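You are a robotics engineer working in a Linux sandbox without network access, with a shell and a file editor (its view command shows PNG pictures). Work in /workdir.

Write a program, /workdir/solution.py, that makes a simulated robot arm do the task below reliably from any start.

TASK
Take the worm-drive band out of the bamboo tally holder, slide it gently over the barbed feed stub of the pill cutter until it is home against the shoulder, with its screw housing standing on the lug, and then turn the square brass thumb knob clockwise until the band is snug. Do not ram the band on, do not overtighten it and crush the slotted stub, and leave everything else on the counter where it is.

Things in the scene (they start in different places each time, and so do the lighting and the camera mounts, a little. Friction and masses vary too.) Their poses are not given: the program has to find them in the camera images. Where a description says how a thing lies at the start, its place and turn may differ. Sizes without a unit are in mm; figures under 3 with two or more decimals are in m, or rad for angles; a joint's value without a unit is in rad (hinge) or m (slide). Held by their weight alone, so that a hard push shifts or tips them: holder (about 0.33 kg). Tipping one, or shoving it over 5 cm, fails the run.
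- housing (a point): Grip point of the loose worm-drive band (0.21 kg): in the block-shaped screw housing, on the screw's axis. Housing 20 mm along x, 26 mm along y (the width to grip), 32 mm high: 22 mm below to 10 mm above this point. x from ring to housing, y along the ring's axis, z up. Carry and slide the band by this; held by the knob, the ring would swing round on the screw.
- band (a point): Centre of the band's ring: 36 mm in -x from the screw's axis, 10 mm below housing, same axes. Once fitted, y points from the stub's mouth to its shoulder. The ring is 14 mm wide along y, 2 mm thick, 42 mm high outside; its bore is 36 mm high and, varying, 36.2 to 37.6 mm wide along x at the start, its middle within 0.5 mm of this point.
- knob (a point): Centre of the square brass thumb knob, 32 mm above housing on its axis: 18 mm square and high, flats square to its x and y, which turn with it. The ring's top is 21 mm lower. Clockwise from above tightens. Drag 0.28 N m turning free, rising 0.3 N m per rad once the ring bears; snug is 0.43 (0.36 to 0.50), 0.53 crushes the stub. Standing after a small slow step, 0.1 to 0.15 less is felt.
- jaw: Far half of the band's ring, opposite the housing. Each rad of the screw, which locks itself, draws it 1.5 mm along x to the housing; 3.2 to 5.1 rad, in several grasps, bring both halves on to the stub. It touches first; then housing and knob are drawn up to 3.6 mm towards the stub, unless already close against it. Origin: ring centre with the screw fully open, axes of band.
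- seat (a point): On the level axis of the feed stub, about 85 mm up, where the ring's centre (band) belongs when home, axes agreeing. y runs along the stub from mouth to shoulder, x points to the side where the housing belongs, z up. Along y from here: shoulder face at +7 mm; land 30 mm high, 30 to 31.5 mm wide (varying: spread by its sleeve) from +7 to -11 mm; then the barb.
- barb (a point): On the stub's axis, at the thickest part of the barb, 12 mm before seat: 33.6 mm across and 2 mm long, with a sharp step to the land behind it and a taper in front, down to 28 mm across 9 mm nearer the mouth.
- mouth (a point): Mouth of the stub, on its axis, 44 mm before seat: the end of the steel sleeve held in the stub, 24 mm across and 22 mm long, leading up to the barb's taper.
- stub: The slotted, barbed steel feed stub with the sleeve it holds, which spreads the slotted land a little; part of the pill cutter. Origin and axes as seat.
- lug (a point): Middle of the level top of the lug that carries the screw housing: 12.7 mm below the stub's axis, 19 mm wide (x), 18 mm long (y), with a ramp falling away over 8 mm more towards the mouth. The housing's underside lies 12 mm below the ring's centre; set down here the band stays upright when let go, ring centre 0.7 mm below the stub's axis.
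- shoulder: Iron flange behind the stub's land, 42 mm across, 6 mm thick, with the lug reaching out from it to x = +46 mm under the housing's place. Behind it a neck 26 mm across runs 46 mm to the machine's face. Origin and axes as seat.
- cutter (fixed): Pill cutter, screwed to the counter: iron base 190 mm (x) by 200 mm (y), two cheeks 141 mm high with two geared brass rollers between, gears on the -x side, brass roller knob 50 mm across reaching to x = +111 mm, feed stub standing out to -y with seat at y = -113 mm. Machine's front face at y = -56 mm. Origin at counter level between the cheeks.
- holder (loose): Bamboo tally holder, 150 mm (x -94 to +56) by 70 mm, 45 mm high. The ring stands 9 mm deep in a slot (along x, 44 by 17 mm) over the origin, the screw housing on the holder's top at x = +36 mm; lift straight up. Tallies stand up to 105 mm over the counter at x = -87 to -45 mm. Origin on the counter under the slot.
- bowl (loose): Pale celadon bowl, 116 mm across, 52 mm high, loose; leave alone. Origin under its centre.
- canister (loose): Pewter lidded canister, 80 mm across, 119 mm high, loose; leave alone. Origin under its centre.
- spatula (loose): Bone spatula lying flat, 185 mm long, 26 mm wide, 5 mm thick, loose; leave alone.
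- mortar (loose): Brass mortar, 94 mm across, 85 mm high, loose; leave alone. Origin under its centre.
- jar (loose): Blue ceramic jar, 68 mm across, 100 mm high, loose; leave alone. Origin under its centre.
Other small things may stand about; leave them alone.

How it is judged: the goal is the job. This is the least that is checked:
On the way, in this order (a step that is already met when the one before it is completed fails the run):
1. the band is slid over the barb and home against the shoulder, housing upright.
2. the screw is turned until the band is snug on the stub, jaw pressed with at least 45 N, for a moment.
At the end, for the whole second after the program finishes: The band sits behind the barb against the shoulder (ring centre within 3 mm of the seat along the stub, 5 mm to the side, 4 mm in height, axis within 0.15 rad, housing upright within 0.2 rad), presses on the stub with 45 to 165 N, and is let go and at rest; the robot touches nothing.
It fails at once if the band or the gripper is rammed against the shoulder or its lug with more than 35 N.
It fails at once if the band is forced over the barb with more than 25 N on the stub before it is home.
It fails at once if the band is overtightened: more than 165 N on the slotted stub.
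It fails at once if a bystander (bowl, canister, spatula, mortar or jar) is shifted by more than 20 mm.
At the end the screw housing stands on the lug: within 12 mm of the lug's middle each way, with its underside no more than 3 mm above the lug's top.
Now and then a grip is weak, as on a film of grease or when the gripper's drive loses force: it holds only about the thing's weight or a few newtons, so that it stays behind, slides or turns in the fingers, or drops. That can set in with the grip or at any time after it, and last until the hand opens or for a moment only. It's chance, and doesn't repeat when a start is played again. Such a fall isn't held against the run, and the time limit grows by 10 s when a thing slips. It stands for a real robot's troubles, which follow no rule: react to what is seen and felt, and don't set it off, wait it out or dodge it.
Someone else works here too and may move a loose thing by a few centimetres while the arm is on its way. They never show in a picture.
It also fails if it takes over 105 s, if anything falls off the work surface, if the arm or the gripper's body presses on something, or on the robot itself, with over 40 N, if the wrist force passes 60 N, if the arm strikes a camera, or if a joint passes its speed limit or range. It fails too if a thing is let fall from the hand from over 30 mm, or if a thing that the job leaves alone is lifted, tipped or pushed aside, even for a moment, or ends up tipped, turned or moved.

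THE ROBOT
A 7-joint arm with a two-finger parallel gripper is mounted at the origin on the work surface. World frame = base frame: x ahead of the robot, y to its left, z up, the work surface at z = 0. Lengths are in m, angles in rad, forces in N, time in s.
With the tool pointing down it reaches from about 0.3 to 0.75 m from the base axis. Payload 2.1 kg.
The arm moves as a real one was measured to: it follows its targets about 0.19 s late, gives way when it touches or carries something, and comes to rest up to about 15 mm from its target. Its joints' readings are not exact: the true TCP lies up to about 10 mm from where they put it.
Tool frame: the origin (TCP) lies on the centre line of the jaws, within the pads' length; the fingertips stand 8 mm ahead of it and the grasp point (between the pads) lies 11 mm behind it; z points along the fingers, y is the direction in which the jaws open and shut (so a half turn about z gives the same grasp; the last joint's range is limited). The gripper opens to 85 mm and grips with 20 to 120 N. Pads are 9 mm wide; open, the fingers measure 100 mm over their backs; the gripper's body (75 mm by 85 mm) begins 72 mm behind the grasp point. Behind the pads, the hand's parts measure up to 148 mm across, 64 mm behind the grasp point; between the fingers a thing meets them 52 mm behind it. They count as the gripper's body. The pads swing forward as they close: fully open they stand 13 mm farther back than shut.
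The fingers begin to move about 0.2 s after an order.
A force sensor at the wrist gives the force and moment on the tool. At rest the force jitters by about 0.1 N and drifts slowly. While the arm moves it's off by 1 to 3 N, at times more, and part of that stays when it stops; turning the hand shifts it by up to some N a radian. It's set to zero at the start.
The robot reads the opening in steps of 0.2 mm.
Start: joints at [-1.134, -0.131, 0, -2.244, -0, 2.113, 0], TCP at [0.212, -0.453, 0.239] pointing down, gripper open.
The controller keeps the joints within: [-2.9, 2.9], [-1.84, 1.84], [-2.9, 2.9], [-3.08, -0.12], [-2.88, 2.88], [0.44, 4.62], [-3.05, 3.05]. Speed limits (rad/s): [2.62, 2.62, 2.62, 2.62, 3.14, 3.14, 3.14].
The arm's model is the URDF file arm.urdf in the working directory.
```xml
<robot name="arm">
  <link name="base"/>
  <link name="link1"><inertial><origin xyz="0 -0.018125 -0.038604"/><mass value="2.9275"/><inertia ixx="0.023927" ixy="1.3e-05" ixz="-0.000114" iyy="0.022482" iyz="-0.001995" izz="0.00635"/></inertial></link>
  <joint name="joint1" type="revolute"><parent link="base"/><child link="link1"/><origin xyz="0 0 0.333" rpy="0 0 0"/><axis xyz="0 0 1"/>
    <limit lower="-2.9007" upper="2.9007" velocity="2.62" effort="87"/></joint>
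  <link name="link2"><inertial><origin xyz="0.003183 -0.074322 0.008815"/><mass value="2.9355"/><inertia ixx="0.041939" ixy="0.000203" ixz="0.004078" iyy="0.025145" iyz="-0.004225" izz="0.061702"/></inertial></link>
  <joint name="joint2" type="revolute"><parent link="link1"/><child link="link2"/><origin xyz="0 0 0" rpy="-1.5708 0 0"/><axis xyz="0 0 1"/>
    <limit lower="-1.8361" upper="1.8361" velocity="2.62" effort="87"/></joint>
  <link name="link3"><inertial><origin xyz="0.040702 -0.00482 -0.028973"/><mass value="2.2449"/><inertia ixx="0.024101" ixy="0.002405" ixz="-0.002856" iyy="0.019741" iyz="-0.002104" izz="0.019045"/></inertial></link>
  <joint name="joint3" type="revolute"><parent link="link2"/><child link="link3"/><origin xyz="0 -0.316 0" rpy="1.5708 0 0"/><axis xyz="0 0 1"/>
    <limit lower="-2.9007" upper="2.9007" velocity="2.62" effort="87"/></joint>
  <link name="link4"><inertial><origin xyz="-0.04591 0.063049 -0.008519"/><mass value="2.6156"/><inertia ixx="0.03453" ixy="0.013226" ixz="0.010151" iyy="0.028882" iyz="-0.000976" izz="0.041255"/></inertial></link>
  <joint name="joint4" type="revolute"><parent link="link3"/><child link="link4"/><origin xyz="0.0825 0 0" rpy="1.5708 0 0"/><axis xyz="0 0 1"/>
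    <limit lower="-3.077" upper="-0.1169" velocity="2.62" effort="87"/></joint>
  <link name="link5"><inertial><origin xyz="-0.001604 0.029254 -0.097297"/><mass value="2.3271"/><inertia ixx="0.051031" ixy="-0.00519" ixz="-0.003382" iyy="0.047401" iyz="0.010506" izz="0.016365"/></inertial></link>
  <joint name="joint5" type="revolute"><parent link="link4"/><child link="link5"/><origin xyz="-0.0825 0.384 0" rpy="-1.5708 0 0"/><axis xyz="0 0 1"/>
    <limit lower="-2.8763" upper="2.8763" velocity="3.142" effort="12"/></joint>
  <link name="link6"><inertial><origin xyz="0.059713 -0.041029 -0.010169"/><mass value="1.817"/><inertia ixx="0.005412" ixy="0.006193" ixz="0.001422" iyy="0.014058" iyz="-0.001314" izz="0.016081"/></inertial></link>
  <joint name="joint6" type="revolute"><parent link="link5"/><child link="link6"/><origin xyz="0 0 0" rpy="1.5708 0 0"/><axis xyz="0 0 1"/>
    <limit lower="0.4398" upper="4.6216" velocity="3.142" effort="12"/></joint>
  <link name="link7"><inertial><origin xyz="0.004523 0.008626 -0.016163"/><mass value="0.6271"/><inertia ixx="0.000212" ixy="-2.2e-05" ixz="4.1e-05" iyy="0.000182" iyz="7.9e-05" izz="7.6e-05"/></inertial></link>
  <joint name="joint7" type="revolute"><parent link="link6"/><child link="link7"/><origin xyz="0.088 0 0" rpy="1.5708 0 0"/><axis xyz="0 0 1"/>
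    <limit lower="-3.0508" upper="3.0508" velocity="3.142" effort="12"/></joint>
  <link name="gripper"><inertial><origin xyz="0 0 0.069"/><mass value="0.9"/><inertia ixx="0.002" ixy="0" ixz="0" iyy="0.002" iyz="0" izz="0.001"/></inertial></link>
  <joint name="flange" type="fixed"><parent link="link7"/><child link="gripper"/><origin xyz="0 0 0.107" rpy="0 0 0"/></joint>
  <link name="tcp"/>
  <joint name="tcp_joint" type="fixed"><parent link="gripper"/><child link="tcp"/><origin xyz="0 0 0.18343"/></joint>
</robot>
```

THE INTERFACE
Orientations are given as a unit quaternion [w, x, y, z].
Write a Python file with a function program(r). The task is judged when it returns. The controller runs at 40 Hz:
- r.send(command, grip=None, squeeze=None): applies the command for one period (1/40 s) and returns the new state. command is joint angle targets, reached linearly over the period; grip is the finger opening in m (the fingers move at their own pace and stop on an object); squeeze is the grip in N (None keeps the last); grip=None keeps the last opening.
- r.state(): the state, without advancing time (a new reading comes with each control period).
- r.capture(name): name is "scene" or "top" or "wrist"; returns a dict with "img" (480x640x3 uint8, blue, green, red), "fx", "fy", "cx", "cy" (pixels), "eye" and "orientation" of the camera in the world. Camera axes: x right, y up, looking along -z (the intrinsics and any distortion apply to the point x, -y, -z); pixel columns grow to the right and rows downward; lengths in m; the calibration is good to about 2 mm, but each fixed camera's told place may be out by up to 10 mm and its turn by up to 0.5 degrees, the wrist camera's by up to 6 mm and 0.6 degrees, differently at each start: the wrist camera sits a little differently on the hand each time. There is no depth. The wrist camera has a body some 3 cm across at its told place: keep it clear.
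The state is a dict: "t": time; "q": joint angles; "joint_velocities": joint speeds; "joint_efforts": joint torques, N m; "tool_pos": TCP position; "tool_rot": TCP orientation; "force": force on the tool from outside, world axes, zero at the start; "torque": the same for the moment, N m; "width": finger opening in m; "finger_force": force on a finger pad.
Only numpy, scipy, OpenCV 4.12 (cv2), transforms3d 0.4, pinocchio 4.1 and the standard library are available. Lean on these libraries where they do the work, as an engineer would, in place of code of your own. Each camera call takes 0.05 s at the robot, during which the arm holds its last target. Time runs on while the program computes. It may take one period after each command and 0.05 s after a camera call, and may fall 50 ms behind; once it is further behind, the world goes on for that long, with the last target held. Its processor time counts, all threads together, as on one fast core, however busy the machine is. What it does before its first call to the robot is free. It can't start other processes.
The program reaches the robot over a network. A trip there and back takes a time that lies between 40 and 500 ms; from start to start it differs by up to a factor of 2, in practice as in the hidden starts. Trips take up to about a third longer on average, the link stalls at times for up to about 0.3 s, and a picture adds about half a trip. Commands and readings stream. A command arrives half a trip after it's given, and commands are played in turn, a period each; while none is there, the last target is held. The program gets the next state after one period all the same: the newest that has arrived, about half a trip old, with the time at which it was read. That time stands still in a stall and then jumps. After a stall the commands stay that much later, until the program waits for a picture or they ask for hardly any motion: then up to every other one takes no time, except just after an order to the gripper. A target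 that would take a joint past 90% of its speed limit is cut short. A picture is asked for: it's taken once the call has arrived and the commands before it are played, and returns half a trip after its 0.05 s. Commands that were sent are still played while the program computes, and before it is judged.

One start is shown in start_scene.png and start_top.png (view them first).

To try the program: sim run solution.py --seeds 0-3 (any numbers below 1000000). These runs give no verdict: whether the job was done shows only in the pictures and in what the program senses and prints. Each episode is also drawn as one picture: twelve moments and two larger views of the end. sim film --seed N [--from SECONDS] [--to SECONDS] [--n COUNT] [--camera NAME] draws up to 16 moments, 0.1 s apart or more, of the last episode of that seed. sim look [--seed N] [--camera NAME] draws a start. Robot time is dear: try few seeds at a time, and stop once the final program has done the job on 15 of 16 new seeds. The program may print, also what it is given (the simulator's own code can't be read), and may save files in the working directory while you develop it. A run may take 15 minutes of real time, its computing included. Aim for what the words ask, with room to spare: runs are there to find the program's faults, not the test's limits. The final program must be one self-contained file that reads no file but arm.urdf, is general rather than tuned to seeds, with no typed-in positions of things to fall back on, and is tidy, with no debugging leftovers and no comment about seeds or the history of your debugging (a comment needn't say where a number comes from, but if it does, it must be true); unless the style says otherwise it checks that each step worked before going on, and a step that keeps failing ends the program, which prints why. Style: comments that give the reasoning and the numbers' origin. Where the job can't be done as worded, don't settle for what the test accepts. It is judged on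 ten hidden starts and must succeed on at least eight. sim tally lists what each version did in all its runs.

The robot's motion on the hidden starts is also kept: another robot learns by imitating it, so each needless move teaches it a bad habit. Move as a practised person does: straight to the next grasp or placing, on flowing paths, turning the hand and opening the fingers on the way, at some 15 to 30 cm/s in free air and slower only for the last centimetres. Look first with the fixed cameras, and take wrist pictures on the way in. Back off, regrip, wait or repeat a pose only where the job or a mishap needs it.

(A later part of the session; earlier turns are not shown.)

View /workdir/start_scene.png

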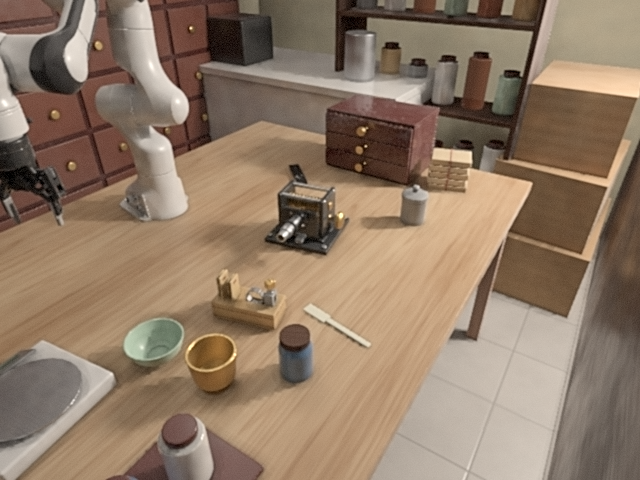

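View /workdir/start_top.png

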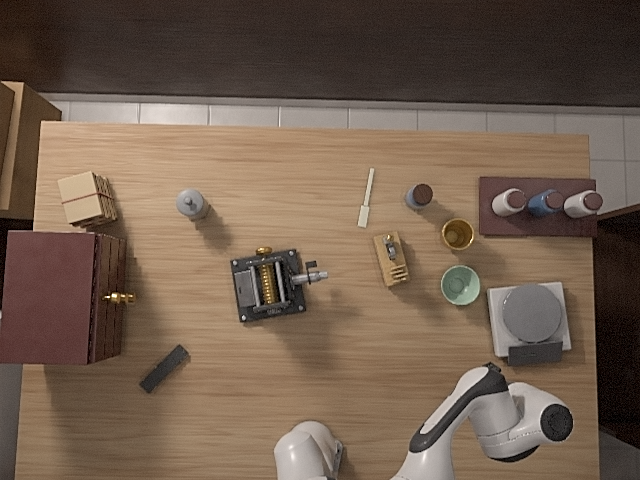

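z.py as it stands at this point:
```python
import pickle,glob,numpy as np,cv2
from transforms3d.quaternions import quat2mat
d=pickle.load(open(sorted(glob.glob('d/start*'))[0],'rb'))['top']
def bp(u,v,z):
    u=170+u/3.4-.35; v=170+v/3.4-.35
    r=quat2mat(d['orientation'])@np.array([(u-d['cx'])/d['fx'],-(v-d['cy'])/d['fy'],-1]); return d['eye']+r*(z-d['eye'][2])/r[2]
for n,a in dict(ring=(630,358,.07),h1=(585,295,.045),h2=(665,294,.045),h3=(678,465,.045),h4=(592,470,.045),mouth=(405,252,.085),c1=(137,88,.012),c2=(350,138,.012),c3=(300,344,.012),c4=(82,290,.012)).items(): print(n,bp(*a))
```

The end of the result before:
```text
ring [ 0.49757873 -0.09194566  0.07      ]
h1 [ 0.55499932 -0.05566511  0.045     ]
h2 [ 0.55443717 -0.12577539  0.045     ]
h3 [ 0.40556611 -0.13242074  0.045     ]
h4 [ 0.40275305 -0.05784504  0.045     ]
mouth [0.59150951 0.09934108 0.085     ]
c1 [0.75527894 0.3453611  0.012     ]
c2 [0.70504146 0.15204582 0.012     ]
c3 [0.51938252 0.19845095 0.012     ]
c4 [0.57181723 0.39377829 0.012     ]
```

```bash
cd /workdir; cat > p1.py <<'E'
import numpy as np, pickle, time, pinocchio as pin
from transforms3d.quaternions import quat2mat
M=pin.buildModelFromUrdf('arm.urdf'); D=M.createData(); F=M.getFrameId('tcp')
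def down(y): c,s=np.cos(y),np.sin(y); return np.array([[c,s,0],[s,-c,0],[0,0,-1.]])
def ik(q,p,R):
    q=q.copy()
    for _ in range(8):
        J=pin.computeFrameJacobian(M,D,q,F,pin.LOCAL_WORLD_ALIGNED); T=pin.updateFramePlacement(M,D,F)
        e=np.r_[p-T.translation,pin.log3(R@T.rotation.T)]
        k=[0,1,3,4,5,6]; q[k]+=np.linalg.solve(J[:,k],e)
    return q
def program(r):
    s=r.state(); S=dict(q=s['q'].copy(),p=s['tool_pos'].copy(),y=-1.134); log=[]; pics=[]
    def go(p,y,T,hold=1.2,grip=None,pic=True):
        p=np.array(p); n=int(T*40)
        for i in range(1,n+int(hold*40)+1):
            u=min(i/n,1); u=u**3*(10-15*u+6*u*u)
            pp=S['p']+(p-S['p'])*u; yy=S['y']+(y-S['y'])*u
            S['q']=ik(S['q'],pp,down(yy)); s=r.send(S['q'],grip=grip); log.append((pp,yy,S['q'],s))
        S['p'],S['y']=p,y
        if pic:
            c=r.capture('wrist'); c['s']=r.state(); pics.append(c); print(len(pics)-1,np.round((c['s']['tool_pos']-p)*1e3,1),c['s']['force'].round(2),c['s']['torque'].round(3),c['s']['width'])
    c=r.capture('wrist'); c['s']=r.state(); pics.append(c)
    go([.533,-.093,.22],0,2.2)
    go([.533,-.093,.15],0,1)
    go([.533,-.093,.15],1.2,1.5,grip=.05)
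    go([.533,-.093,.15],-1.2,2.5,grip=.026)
    go([.533,-.093,.135],0,1.5,grip=.0)
    go([.63,.09,.2],-.25,1.5,grip=.085)
    go([.625,.07,.11],-.25,1.2,grip=.026)
    go([.625,.07,.115],-.25,1,pic=False)
    go([.630,.07,.115],-.25,1,pic=False)
    go([.630,.075,.115],-.25,1,pic=False)
    go([.630,.055,.115],-.25,2,pic=False)
    go([.635,.14,.14],-.25,1.5)
    go([.635,.14,.14],-2.5,2.5)
    go([.635,.14,.14],1.5,4)
    pickle.dump((log,pics),open('d/x0.pkl','wb'))
E
sim run p1.py --seeds 0; python3 - <<'E'
import pickle,cv2,numpy as np
log,p=pickle.load(open('/workdir/d/x0.pkl','rb'))
ims=[c['img'] for c in p]+[p[0]['img']*0]
cv2.imwrite('/workdir/m1.png',np.vstack([np.hstack(ims[i:i+3]) for i in (0,3,6,9)]))
E
```

View /workdir/m1.png

```text
seed 0: ran (45.67 s, 0.07 s of it while the program computed)
  peaks (forces smoothed over 0.04 s; joint_speed as a share of its limit): {'wrist_N': 0.96, 'joint_speed': 0.59}
  printed:
    1 [-3.6  1.4 -3.4] [-2.83 -1.04 -0.1 ] [-0.024  0.139  0.034] 0.085314
    2 [-1.2  1.2 -2.2] [-2.81 -1.17  0.09] [-0.025  0.106  0.036] 0.085314
    3 [-1.1  1.1 -2.2] [-2.95 -4.15  0.09] [-0.199  0.153  0.041] 0.049914
    4 [-1.4 -0.5 -2.2] [ 0.22  0.14 -0.01] [-0.005 -0.055  0.001] 0.026019
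    5 [-1.3  0.5  0.4] [-2.79 -0.99  0.09] [-0.046  0.118  0.021] 0.0
    6 [-2.1 -0.4 -3.4] [-2.48 -0.76  0.13] [-0.01   0.124  0.02 ] 0.08496
    7 [-1.6  1.8 -2. ] [-2.23 -0.38  0.18] [0.008 0.072 0.011] 0.026019
    8 [-1.6 -2.1 -3.1] [-2.34 -0.48  0.  ] [-0.012  0.092  0.031] 0.026019
    9 [-2.2 -2.2 -3.2] [ 2.24 -2.55  0.14] [-0.151 -0.132 -0.004] 0.026019
    10 [-2.  -1.8 -3. ] [-2.27 -4.78  0.02] [-0.238  0.147  0.05 ] 0.026019
seed 0 drawn, picture: /workdir/pics/film_3_0.png
1 run
```

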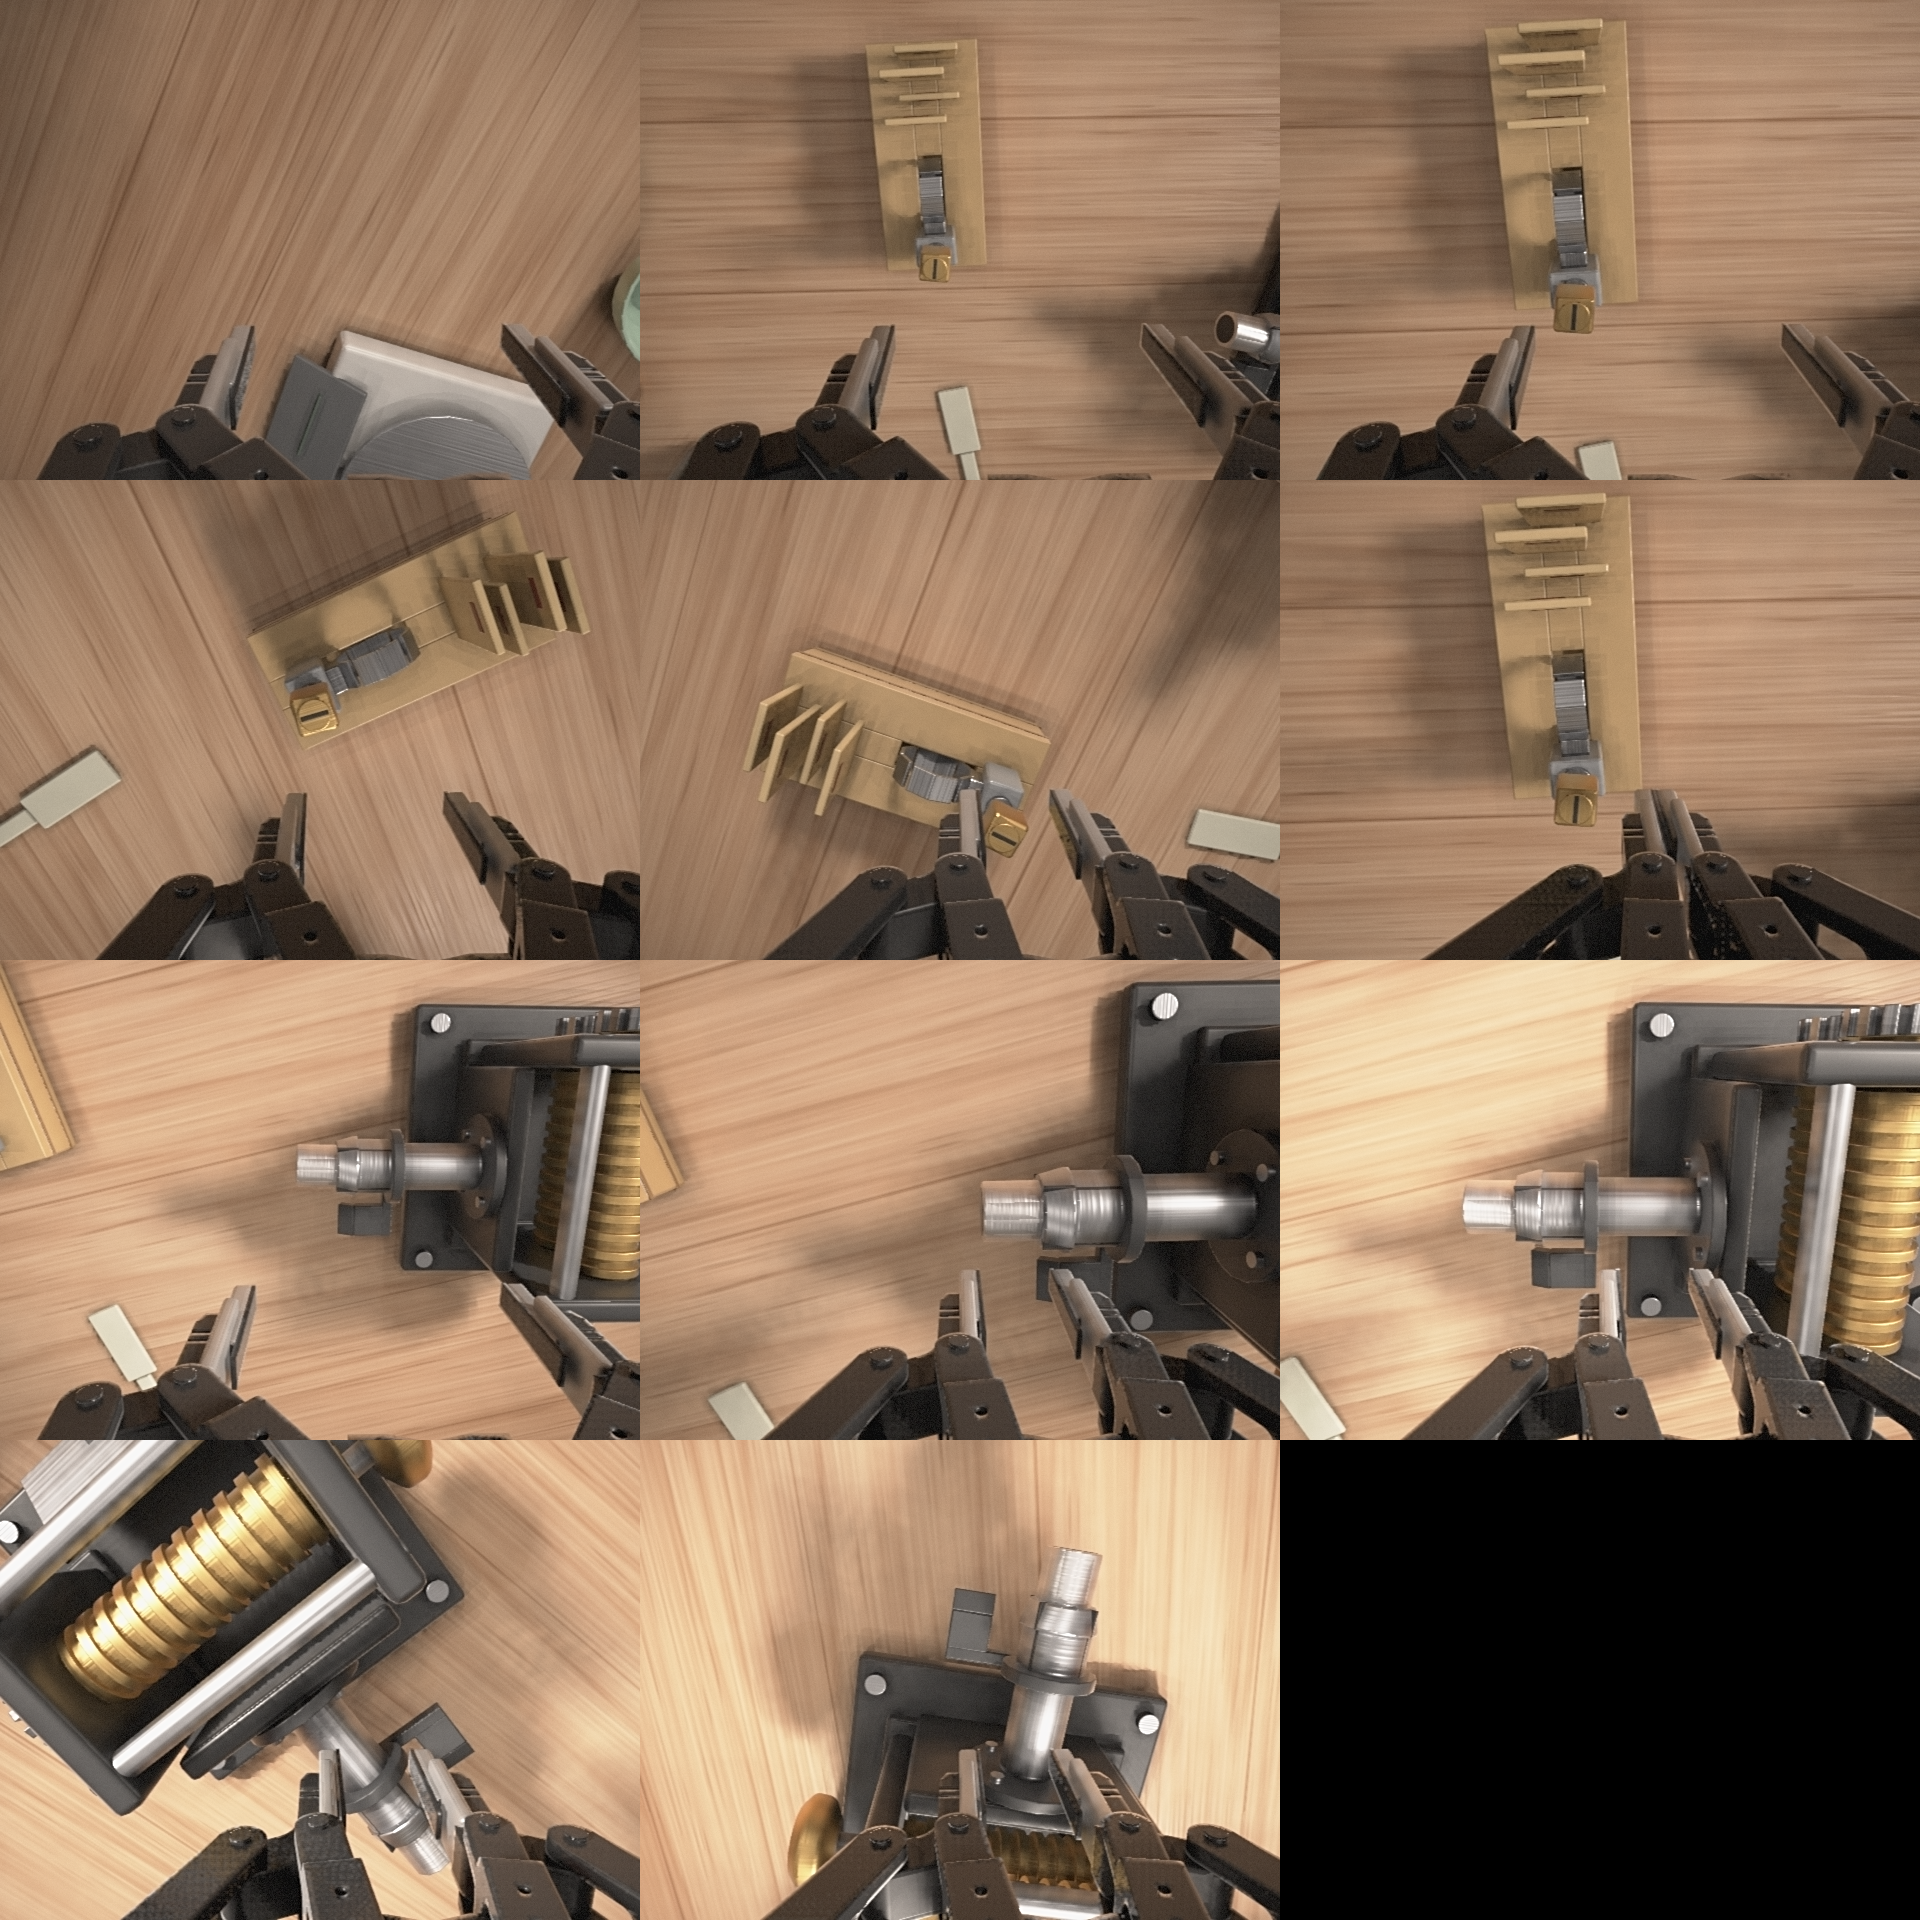

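```bash
cd /workdir; python3 -c "import matplotlib; print(matplotlib.__version__)"; cat > z.py <<'E'
import pickle,cv2,numpy as np
log,p=pickle.load(open('/workdir/d/x0.pkl','rb'))
def cr(i,x,y,w=240,h=240): return cv2.resize(p[i]['img'][y:y+h,x:x+w],(960,960),interpolation=cv2.INTER_CUBIC)
cv2.imwrite('m1.png',np.vstack([np.hstack([cr(5,200,140),cr(4,220,220)]),np.hstack([cr(7,310,160),cr(8,150,160)])]))
cv2.imwrite('m2.png',np.vstack([np.hstack([cr(2,100,240),cr(2,400,240)]),np.hstack([cr(7,270,240),cr(3,250,240)])]))
for i in range(0,len(log),8):
    pp,yy,q,s=log[i]
    if 0<i<200 or 700<i<1130: print(i,round(s['t'],2),(pp*1e3).round(1),((s['tool_pos']-pp)*1e3).round(1),((s['q']-q)*1e3).round(1),s['force'].round(1))
E
python3 z.py
```

View /workdir/m1.png

View /workdir/m2.png

```text
8 0.42 [ 214.4 -449.7  238.2] [-2.9 -3.3  0.2] [-8.1  6.3 -0.   7.9  0.  -3.4  2.2] [-0.1  0.  -0. ]
16 0.62 [ 228.5 -434.   237.4] [-17.  -18.9   0.8] [-47.8  28.8   0.1  34.3   0.   -7.7  12.1] [-0.3 -0.1 -0.1]
24 0.8 [ 257.4 -401.6  235.8] [-42.  -48.2   1.2] [-123.7   67.2    0.5   77.     0.   -14.8   28.7] [-1.1 -0.2 -0. ]
32 1.02 [ 300.  -353.9  233.3] [-63.1 -77.5  -1. ] [-204.    98.     3.2  105.     0.   -22.7   43. ] [ 0.3 -0.1 -0.1]
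40 1.22 [ 351.8 -295.9  230.4] [ -82.4 -102.3   -0.4] [-282.7   81.6    6.4   89.7    0.   -30.9   45.5] [-0.2 -0.3 -0.8]
48 1.42 [ 406.2 -235.   227.3] [ -89.9 -110.9    1.7] [-316.2   15.    11.4   26.     0.   -35.1   52.6] [-1.6 -0.4 -1.1]
56 1.61 [ 456.3 -178.9  224.4] [ -89.6 -106.9    3.1] [-302.4  -63.2   15.2  -54.7    0.   -28.4   70.1] [-0.9  1.   0.5]
64 1.82 [ 495.7 -134.7  222.1] [-79.5 -82.8   3.9] [-231.6 -127.5   16.5 -128.2    0.    -8.4   85.2] [-2.1  0.5 -0.8]
72 2.02 [ 520.9 -106.6  220.7] [-63.6 -54.6   3.4] [-152.8 -138.4   16.6 -148.9    0.     7.8   84.4] [-2.  -0.1  0.1]
80 2.22 [531.6 -94.6 220.1] [-39.5 -26.5   1.7] [ -81.4  -97.2   16.6 -110.4    0.    12.1   65.2] [-3.  -0.8  0.2]
88 2.42 [533. -93. 220.] [-17.2  -4.9  -1.5] [-31.4 -44.2  16.6 -57.5   0.   12.7  41.5] [-2.1 -0.2 -0.1]
96 2.62 [533. -93. 220.] [-6.3  2.7 -3.6] [-13.6 -14.7  16.6 -27.9   0.   12.7  27.3] [-2.5 -0.7 -0.3]
104 2.82 [533. -93. 220.] [-3.9  2.  -3.8] [-13.   -8.2  15.4 -20.4   0.   12.7  20.8] [-2.7 -1.1 -0.2]
112 3.02 [533. -93. 220.] [-3.6  1.4 -3.4] [-13.   -8.1  14.4 -19.5   0.   12.7  18.9] [-2.7 -1.  -0. ]
120 3.21 [533. -93. 220.] [-3.6  1.4 -3.4] [-13.   -8.1  14.4 -19.5   0.   12.7  18.8] [-2.8 -0.9 -0.2]
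128 3.42 [533. -93. 220.] [-3.6  1.4 -3.4] [-13.   -8.1  14.4 -19.5   0.   12.7  18.7] [-2.7 -1.  -0.2]
136 3.85 [533. -93. 220.] [-3.6  1.4 -3.4] [-13.   -8.1  14.4 -19.5   0.   12.6  18.7] [-2.8 -0.9 -0.1]
144 4.07 [533.  -93.  214.5] [-3.6  1.4  2.2] [-13.  -14.2  14.4 -11.9   0.   -1.   18.7] [-2.8 -0.9  0.1]
152 4.27 [533.  -93.  194.7] [-3.7  1.4 21.5] [-13.  -37.   14.4  13.2   0.  -49.7  18.7] [-2.7 -1.1  0.1]
160 4.47 [533.  -93.  169.3] [-3.6  1.4 40.8] [ -13.   -59.4   14.4   40.6    0.  -106.1   18.7] [-2.8 -0.6  0.3]
168 4.64 [533.  -93.  152.8] [-1.9  1.2 39.9] [ -13.   -56.9   14.4   42.4    0.  -107.2   18.7] [-2.1 -1.   0.1]
176 4.87 [533. -93. 150.] [-2.   1.3 13.6] [-13.  -18.2  14.4  19.    0.  -50.2  18.7] [-2.6 -1.3 -0.3]
184 5.06 [533. -93. 150.] [-2.   1.4 -0.7] [-13.    5.5  14.4   9.4   0.  -20.2  18.7] [-2.7 -1.3 -0.8]
192 5.27 [533. -93. 150.] [-1.4  1.3 -2.2] [-13.    9.   14.4   9.1   0.  -15.1  18.7] [-2.7 -1.2  0.2]
704 19.41 [629.8  89.  195.6] [-1.8  0.5  1. ] [ -8.8 -14.6   9.9 -21.4   0.   17.7 -12.9] [-2.5 -0.6  0.1]
712 19.62 [628.8  85.2 178.2] [-0.9  4.3 18.1] [ -3.  -27.9   9.8   5.2   0.  -22.6  -7.1] [-2.2 -0.5  0. ]
720 19.82 [627.3  79.2 151.5] [-0.6  8.7 38.8] [  6.  -43.5   7.7  41.    0.  -83.6   1.9] [-2.6 -0.6  0.2]
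728 20.01 [625.9  73.6 126.2] [ 0.2 11.  47.1] [  13.7  -49.6    3.4   58.     0.  -115.8   10.5] [-2.3 -0.3  0.1]
736 20.22 [625.1  70.5 112.2] [-0.3  8.3 30.8] [ 11.1 -32.7   1.9  40.1   0.  -85.2  15.2] [-3.  -0.8  0.1]
744 20.42 [625.  70. 110.] [-1.8  3.7  8.4] [  4.2  -5.8   1.9  19.    0.  -40.1  16. ] [-2.1 -0.4 -0.6]
752 20.62 [625.  70. 110.] [-2.2  1.8 -1.9] [  1.2   7.8   1.9  10.9   0.  -18.7  16. ] [-2.2 -0.5 -0.6]
760 20.81 [625.  70. 110.] [-1.7  1.8 -2.1] [  1.1   8.3   1.9  10.6   0.  -16.3  16. ] [-2.4 -0.4  0.2]
768 21.02 [625.  70. 110.] [-1.6  1.8 -2. ] [  1.1   8.3   1.9  10.6   0.  -15.9  16. ] [-2.4 -0.4  0.2]
776 21.23 [625.  70. 110.] [-1.6  1.8 -2. ] [  1.1   8.3   1.9  10.6   0.  -15.9  16. ] [-2.2 -0.5  0.1]
784 21.41 [625.  70. 110.] [-1.6  1.8 -2. ] [  1.1   8.3   1.9  10.6   0.  -15.9  16. ] [-2.5 -0.2  0.3]
792 21.88 [625.  70. 110.] [-1.6  1.8 -2. ] [  1.1   8.3   1.9  10.6   0.  -15.9  16. ] [-2.3 -0.5 -0.1]
800 22.11 [625.   70.  110.4] [-1.6  1.8 -2.4] [  1.1   8.9   1.9  10.4   0.  -15.   16. ] [-2.3 -0.4  0.1]
808 22.15 [625.   70.  111.8] [-1.6  1.8 -3.8] [  1.1  11.    1.9   9.6   0.  -12.2  16. ] [-2.5 -0.2  0.1]
816 22.5 [625.   70.  113.6] [-1.6  1.8 -5.6] [ 1.1 13.7  1.9  8.6  0.  -8.4 16. ] [-2.3 -0.3  0.1]
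824 22.68 [625.   70.  114.8] [-1.6  1.8 -6.8] [ 1.1 15.4  1.9  7.9  0.  -6.  16. ] [-2.3 -0.5  0.1]
832 22.9 [625.  70. 115.] [-1.6  1.8 -7. ] [ 1.1 15.8  1.9  7.8  0.  -5.6 16. ] [-2.3 -0.4  0.1]
840 23.11 [625.  70. 115.] [-1.6  1.8 -7. ] [ 1.1 15.8  1.9  7.8  0.  -5.6 16. ] [-2.3 -0.3  0.1]
848 23.3 [625.  70. 115.] [-1.6  1.8 -7. ] [ 1.1 15.8  1.9  7.8  0.  -5.6 16. ] [-2.3 -0.3  0.1]
856 23.49 [625.  70. 115.] [-1.6  1.8 -7. ] [ 1.1 15.8  1.9  7.8  0.  -5.6 16. ] [-2.2 -0.2  0.2]
864 23.69 [625.  70. 115.] [-1.6  1.8 -7. ] [ 1.1 15.8  1.9  7.8  0.  -5.6 16. ] [-2.4 -0.4  0.1]
872 23.9 [625.  70. 115.] [-1.6  1.8 -7. ] [ 1.1 15.8  1.9  7.8  0.  -5.6 16. ] [-2.3 -0.3  0.2]
880 24.06 [625.  70. 115.] [-1.6  1.8 -7. ] [ 1.1 15.8  1.9  7.8  0.  -5.6 16. ] [-2.3 -0.4  0.1]
888 24.3 [625.4  70.  115. ] [-2.   1.8 -7. ] [ 1.2 14.7  1.9  6.1  0.  -5.  16.1] [-2.3 -0.4  0.1]
896 24.5 [626.8  70.  115. ] [-3.4  1.8 -7. ] [ 1.4 10.9  1.9  0.2  0.  -2.8 16.3] [-2.3 -0.4  0.1]
904 24.7 [628.6  70.  115. ] [-5.2  1.8 -7. ] [ 1.8  6.   1.9 -7.6  0.   0.  16.6] [-2.4 -0.3 -0. ]
912 24.9 [629.8  70.  115. ] [-6.3  1.8 -7. ] [  2.    2.8   1.9 -12.5   0.    1.8  16.8] [-2.4 -0.4  0.1]
920 25.1 [630.  70. 115.] [-5.6  1.9 -6.1] [  2.    2.2   1.9 -11.4   0.    2.2  16.9] [-2.4 -0.5 -0.1]
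928 25.31 [630.  70. 115.] [-4.4  2.  -5.1] [ 2.   2.2  1.9 -9.1  0.   2.2 16.9] [-2.3 -0.5  0.2]
936 25.5 [630.  70. 115.] [-4.1  2.1 -4.8] [ 2.   2.2  1.9 -8.4  0.   2.2 16.9] [-2.3 -0.3  0. ]
944 25.68 [630.  70. 115.] [-4.1  2.1 -4.8] [ 2.   2.2  1.9 -8.4  0.   2.2 16.9] [-2.3 -0.4 -0.1]
952 25.78 [630.  70. 115.] [-4.1  2.1 -4.8] [ 2.   2.2  1.9 -8.4  0.   2.2 16.9] [-2.2 -0.3  0.1]
960 26.09 [630.  70. 115.] [-4.1  2.1 -4.8] [ 2.   2.2  1.9 -8.4  0.   2.2 16.9] [-2.3 -0.5  0. ]
968 26.3 [630.  70. 115.] [-4.1  2.1 -4.8] [ 2.   2.2  1.9 -8.4  0.   2.2 16.9] [-2.3 -0.4 -0. ]
976 26.51 [630.   70.4 115. ] [-4.1  1.7 -4.8] [ 1.4  2.1  1.9 -8.6  0.   2.2 16.2] [-2.3 -0.5  0.1]
984 26.7 [630.   71.8 115. ] [-4.1  0.3 -4.8] [-0.8  1.7  1.9 -9.2  0.   2.5 14. ] [-2.3 -0.4  0. ]
992 26.91 [630.   73.6 115. ] [-4.1 -1.6 -4.8] [ -3.7   1.1   1.9 -10.1   0.    2.8  11.2] [-2.4 -0.4 -0. ]
1000 26.92 [630.   74.8 115. ] [-4.1 -2.7 -4.8] [ -5.5   0.7   1.9 -10.7   0.    3.    9.3] [-2.3 -0.5 -0. ]
1008 27.29 [630.  75. 115.] [-3.9 -2.9 -4.6] [ -5.8   0.7   1.9 -10.4   0.    3.1   9. ] [-2.2 -0.4 -0. ]
1016 27.5 [630.  75. 115.] [-3.8 -2.9 -4.6] [ -5.8   0.7   1.9 -10.2   0.    3.1   9. ] [-2.2 -0.3 -0. ]
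1024 27.71 [630.  75. 115.] [-3.8 -2.5 -4.5] [ -5.2   0.7   1.9 -10.1   0.    3.1   9. ] [-2.5 -0.3  0.1]
1032 27.9 [630.  75. 115.] [-3.8 -2.4 -4.5] [ -5.    0.7   1.9 -10.1   0.    3.1   9. ] [-2.5 -0.5  0. ]
1040 28.11 [630.  75. 115.] [-3.8 -2.4 -4.5] [ -5.    0.7   1.9 -10.1   0.    3.1   9. ] [-2.4 -0.5 -0.1]
1048 28.29 [630.  75. 115.] [-3.8 -2.4 -4.5] [ -5.    0.7   1.9 -10.1   0.    3.1   9. ] [-2.4 -0.3  0.1]
1056 28.42 [630.  75. 115.] [-3.8 -2.4 -4.5] [ -5.    0.7   1.9 -10.1   0.    3.1   9. ] [-2.5 -0.3  0.1]
1064 28.69 [630.   74.8 115. ] [-3.8 -2.2 -4.5] [ -4.7   0.7   1.9 -10.    0.    3.    9.4] [-2.4 -0.5 -0. ]
1072 28.91 [630.   73.6 115. ] [-3.8 -1.  -4.5] [-2.9  1.1  1.9 -9.4  0.   2.8 11.2] [-2.4 -0.4  0. ]
1080 29.1 [630.   71.4 115. ] [-3.8  1.2 -4.5] [ 0.6  1.8  1.9 -8.3  0.   2.4 14.7] [-2.5 -0.5  0. ]
1088 29.31 [630.   68.2 115. ] [-3.8  4.4 -4.5] [ 5.6  2.7  1.9 -6.8  0.   1.9 19.7] [-2.4 -0.4  0.1]
1096 29.5 [630.   64.5 115. ] [-3.8  8.  -4.5] [11.2  3.8  1.9 -5.1  0.   1.2 25.4] [-2.5 -0.1  0.1]
1104 29.68 [630.   60.9 115. ] [-3.6  9.7 -4.5] [13.9  4.8  1.9 -3.6  0.   0.7 30.6] [-2.4 -0.2 -0.3]
1112 29.91 [630.   57.9 115. ] [-3.1  8.2 -4.5] [11.4  5.5  1.9 -2.4  0.   0.2 29.5] [-2.1 -0.2 -0.4]
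1120 30.1 [630.  56. 115.] [-2.7  6.6 -4.5] [ 8.8  6.   1.9 -1.6  0.  -0.  27.2] [-2.4 -0.6  0.3]
1128 30.15 [630.   55.1 115. ] [-2.7  6.6 -4.5] [ 8.8  6.2  1.9 -1.3  0.  -0.2 27.3] [-2.5 -0.5  0.3]
Traceback (most recent call last):
  File "<string>", line 1, in <module>
    import matplotlib; print(matplotlib.__version__)
    ^^^^^^^^^^^^^^^^^
ModuleNotFoundError: No module named 'matplotlib'
```

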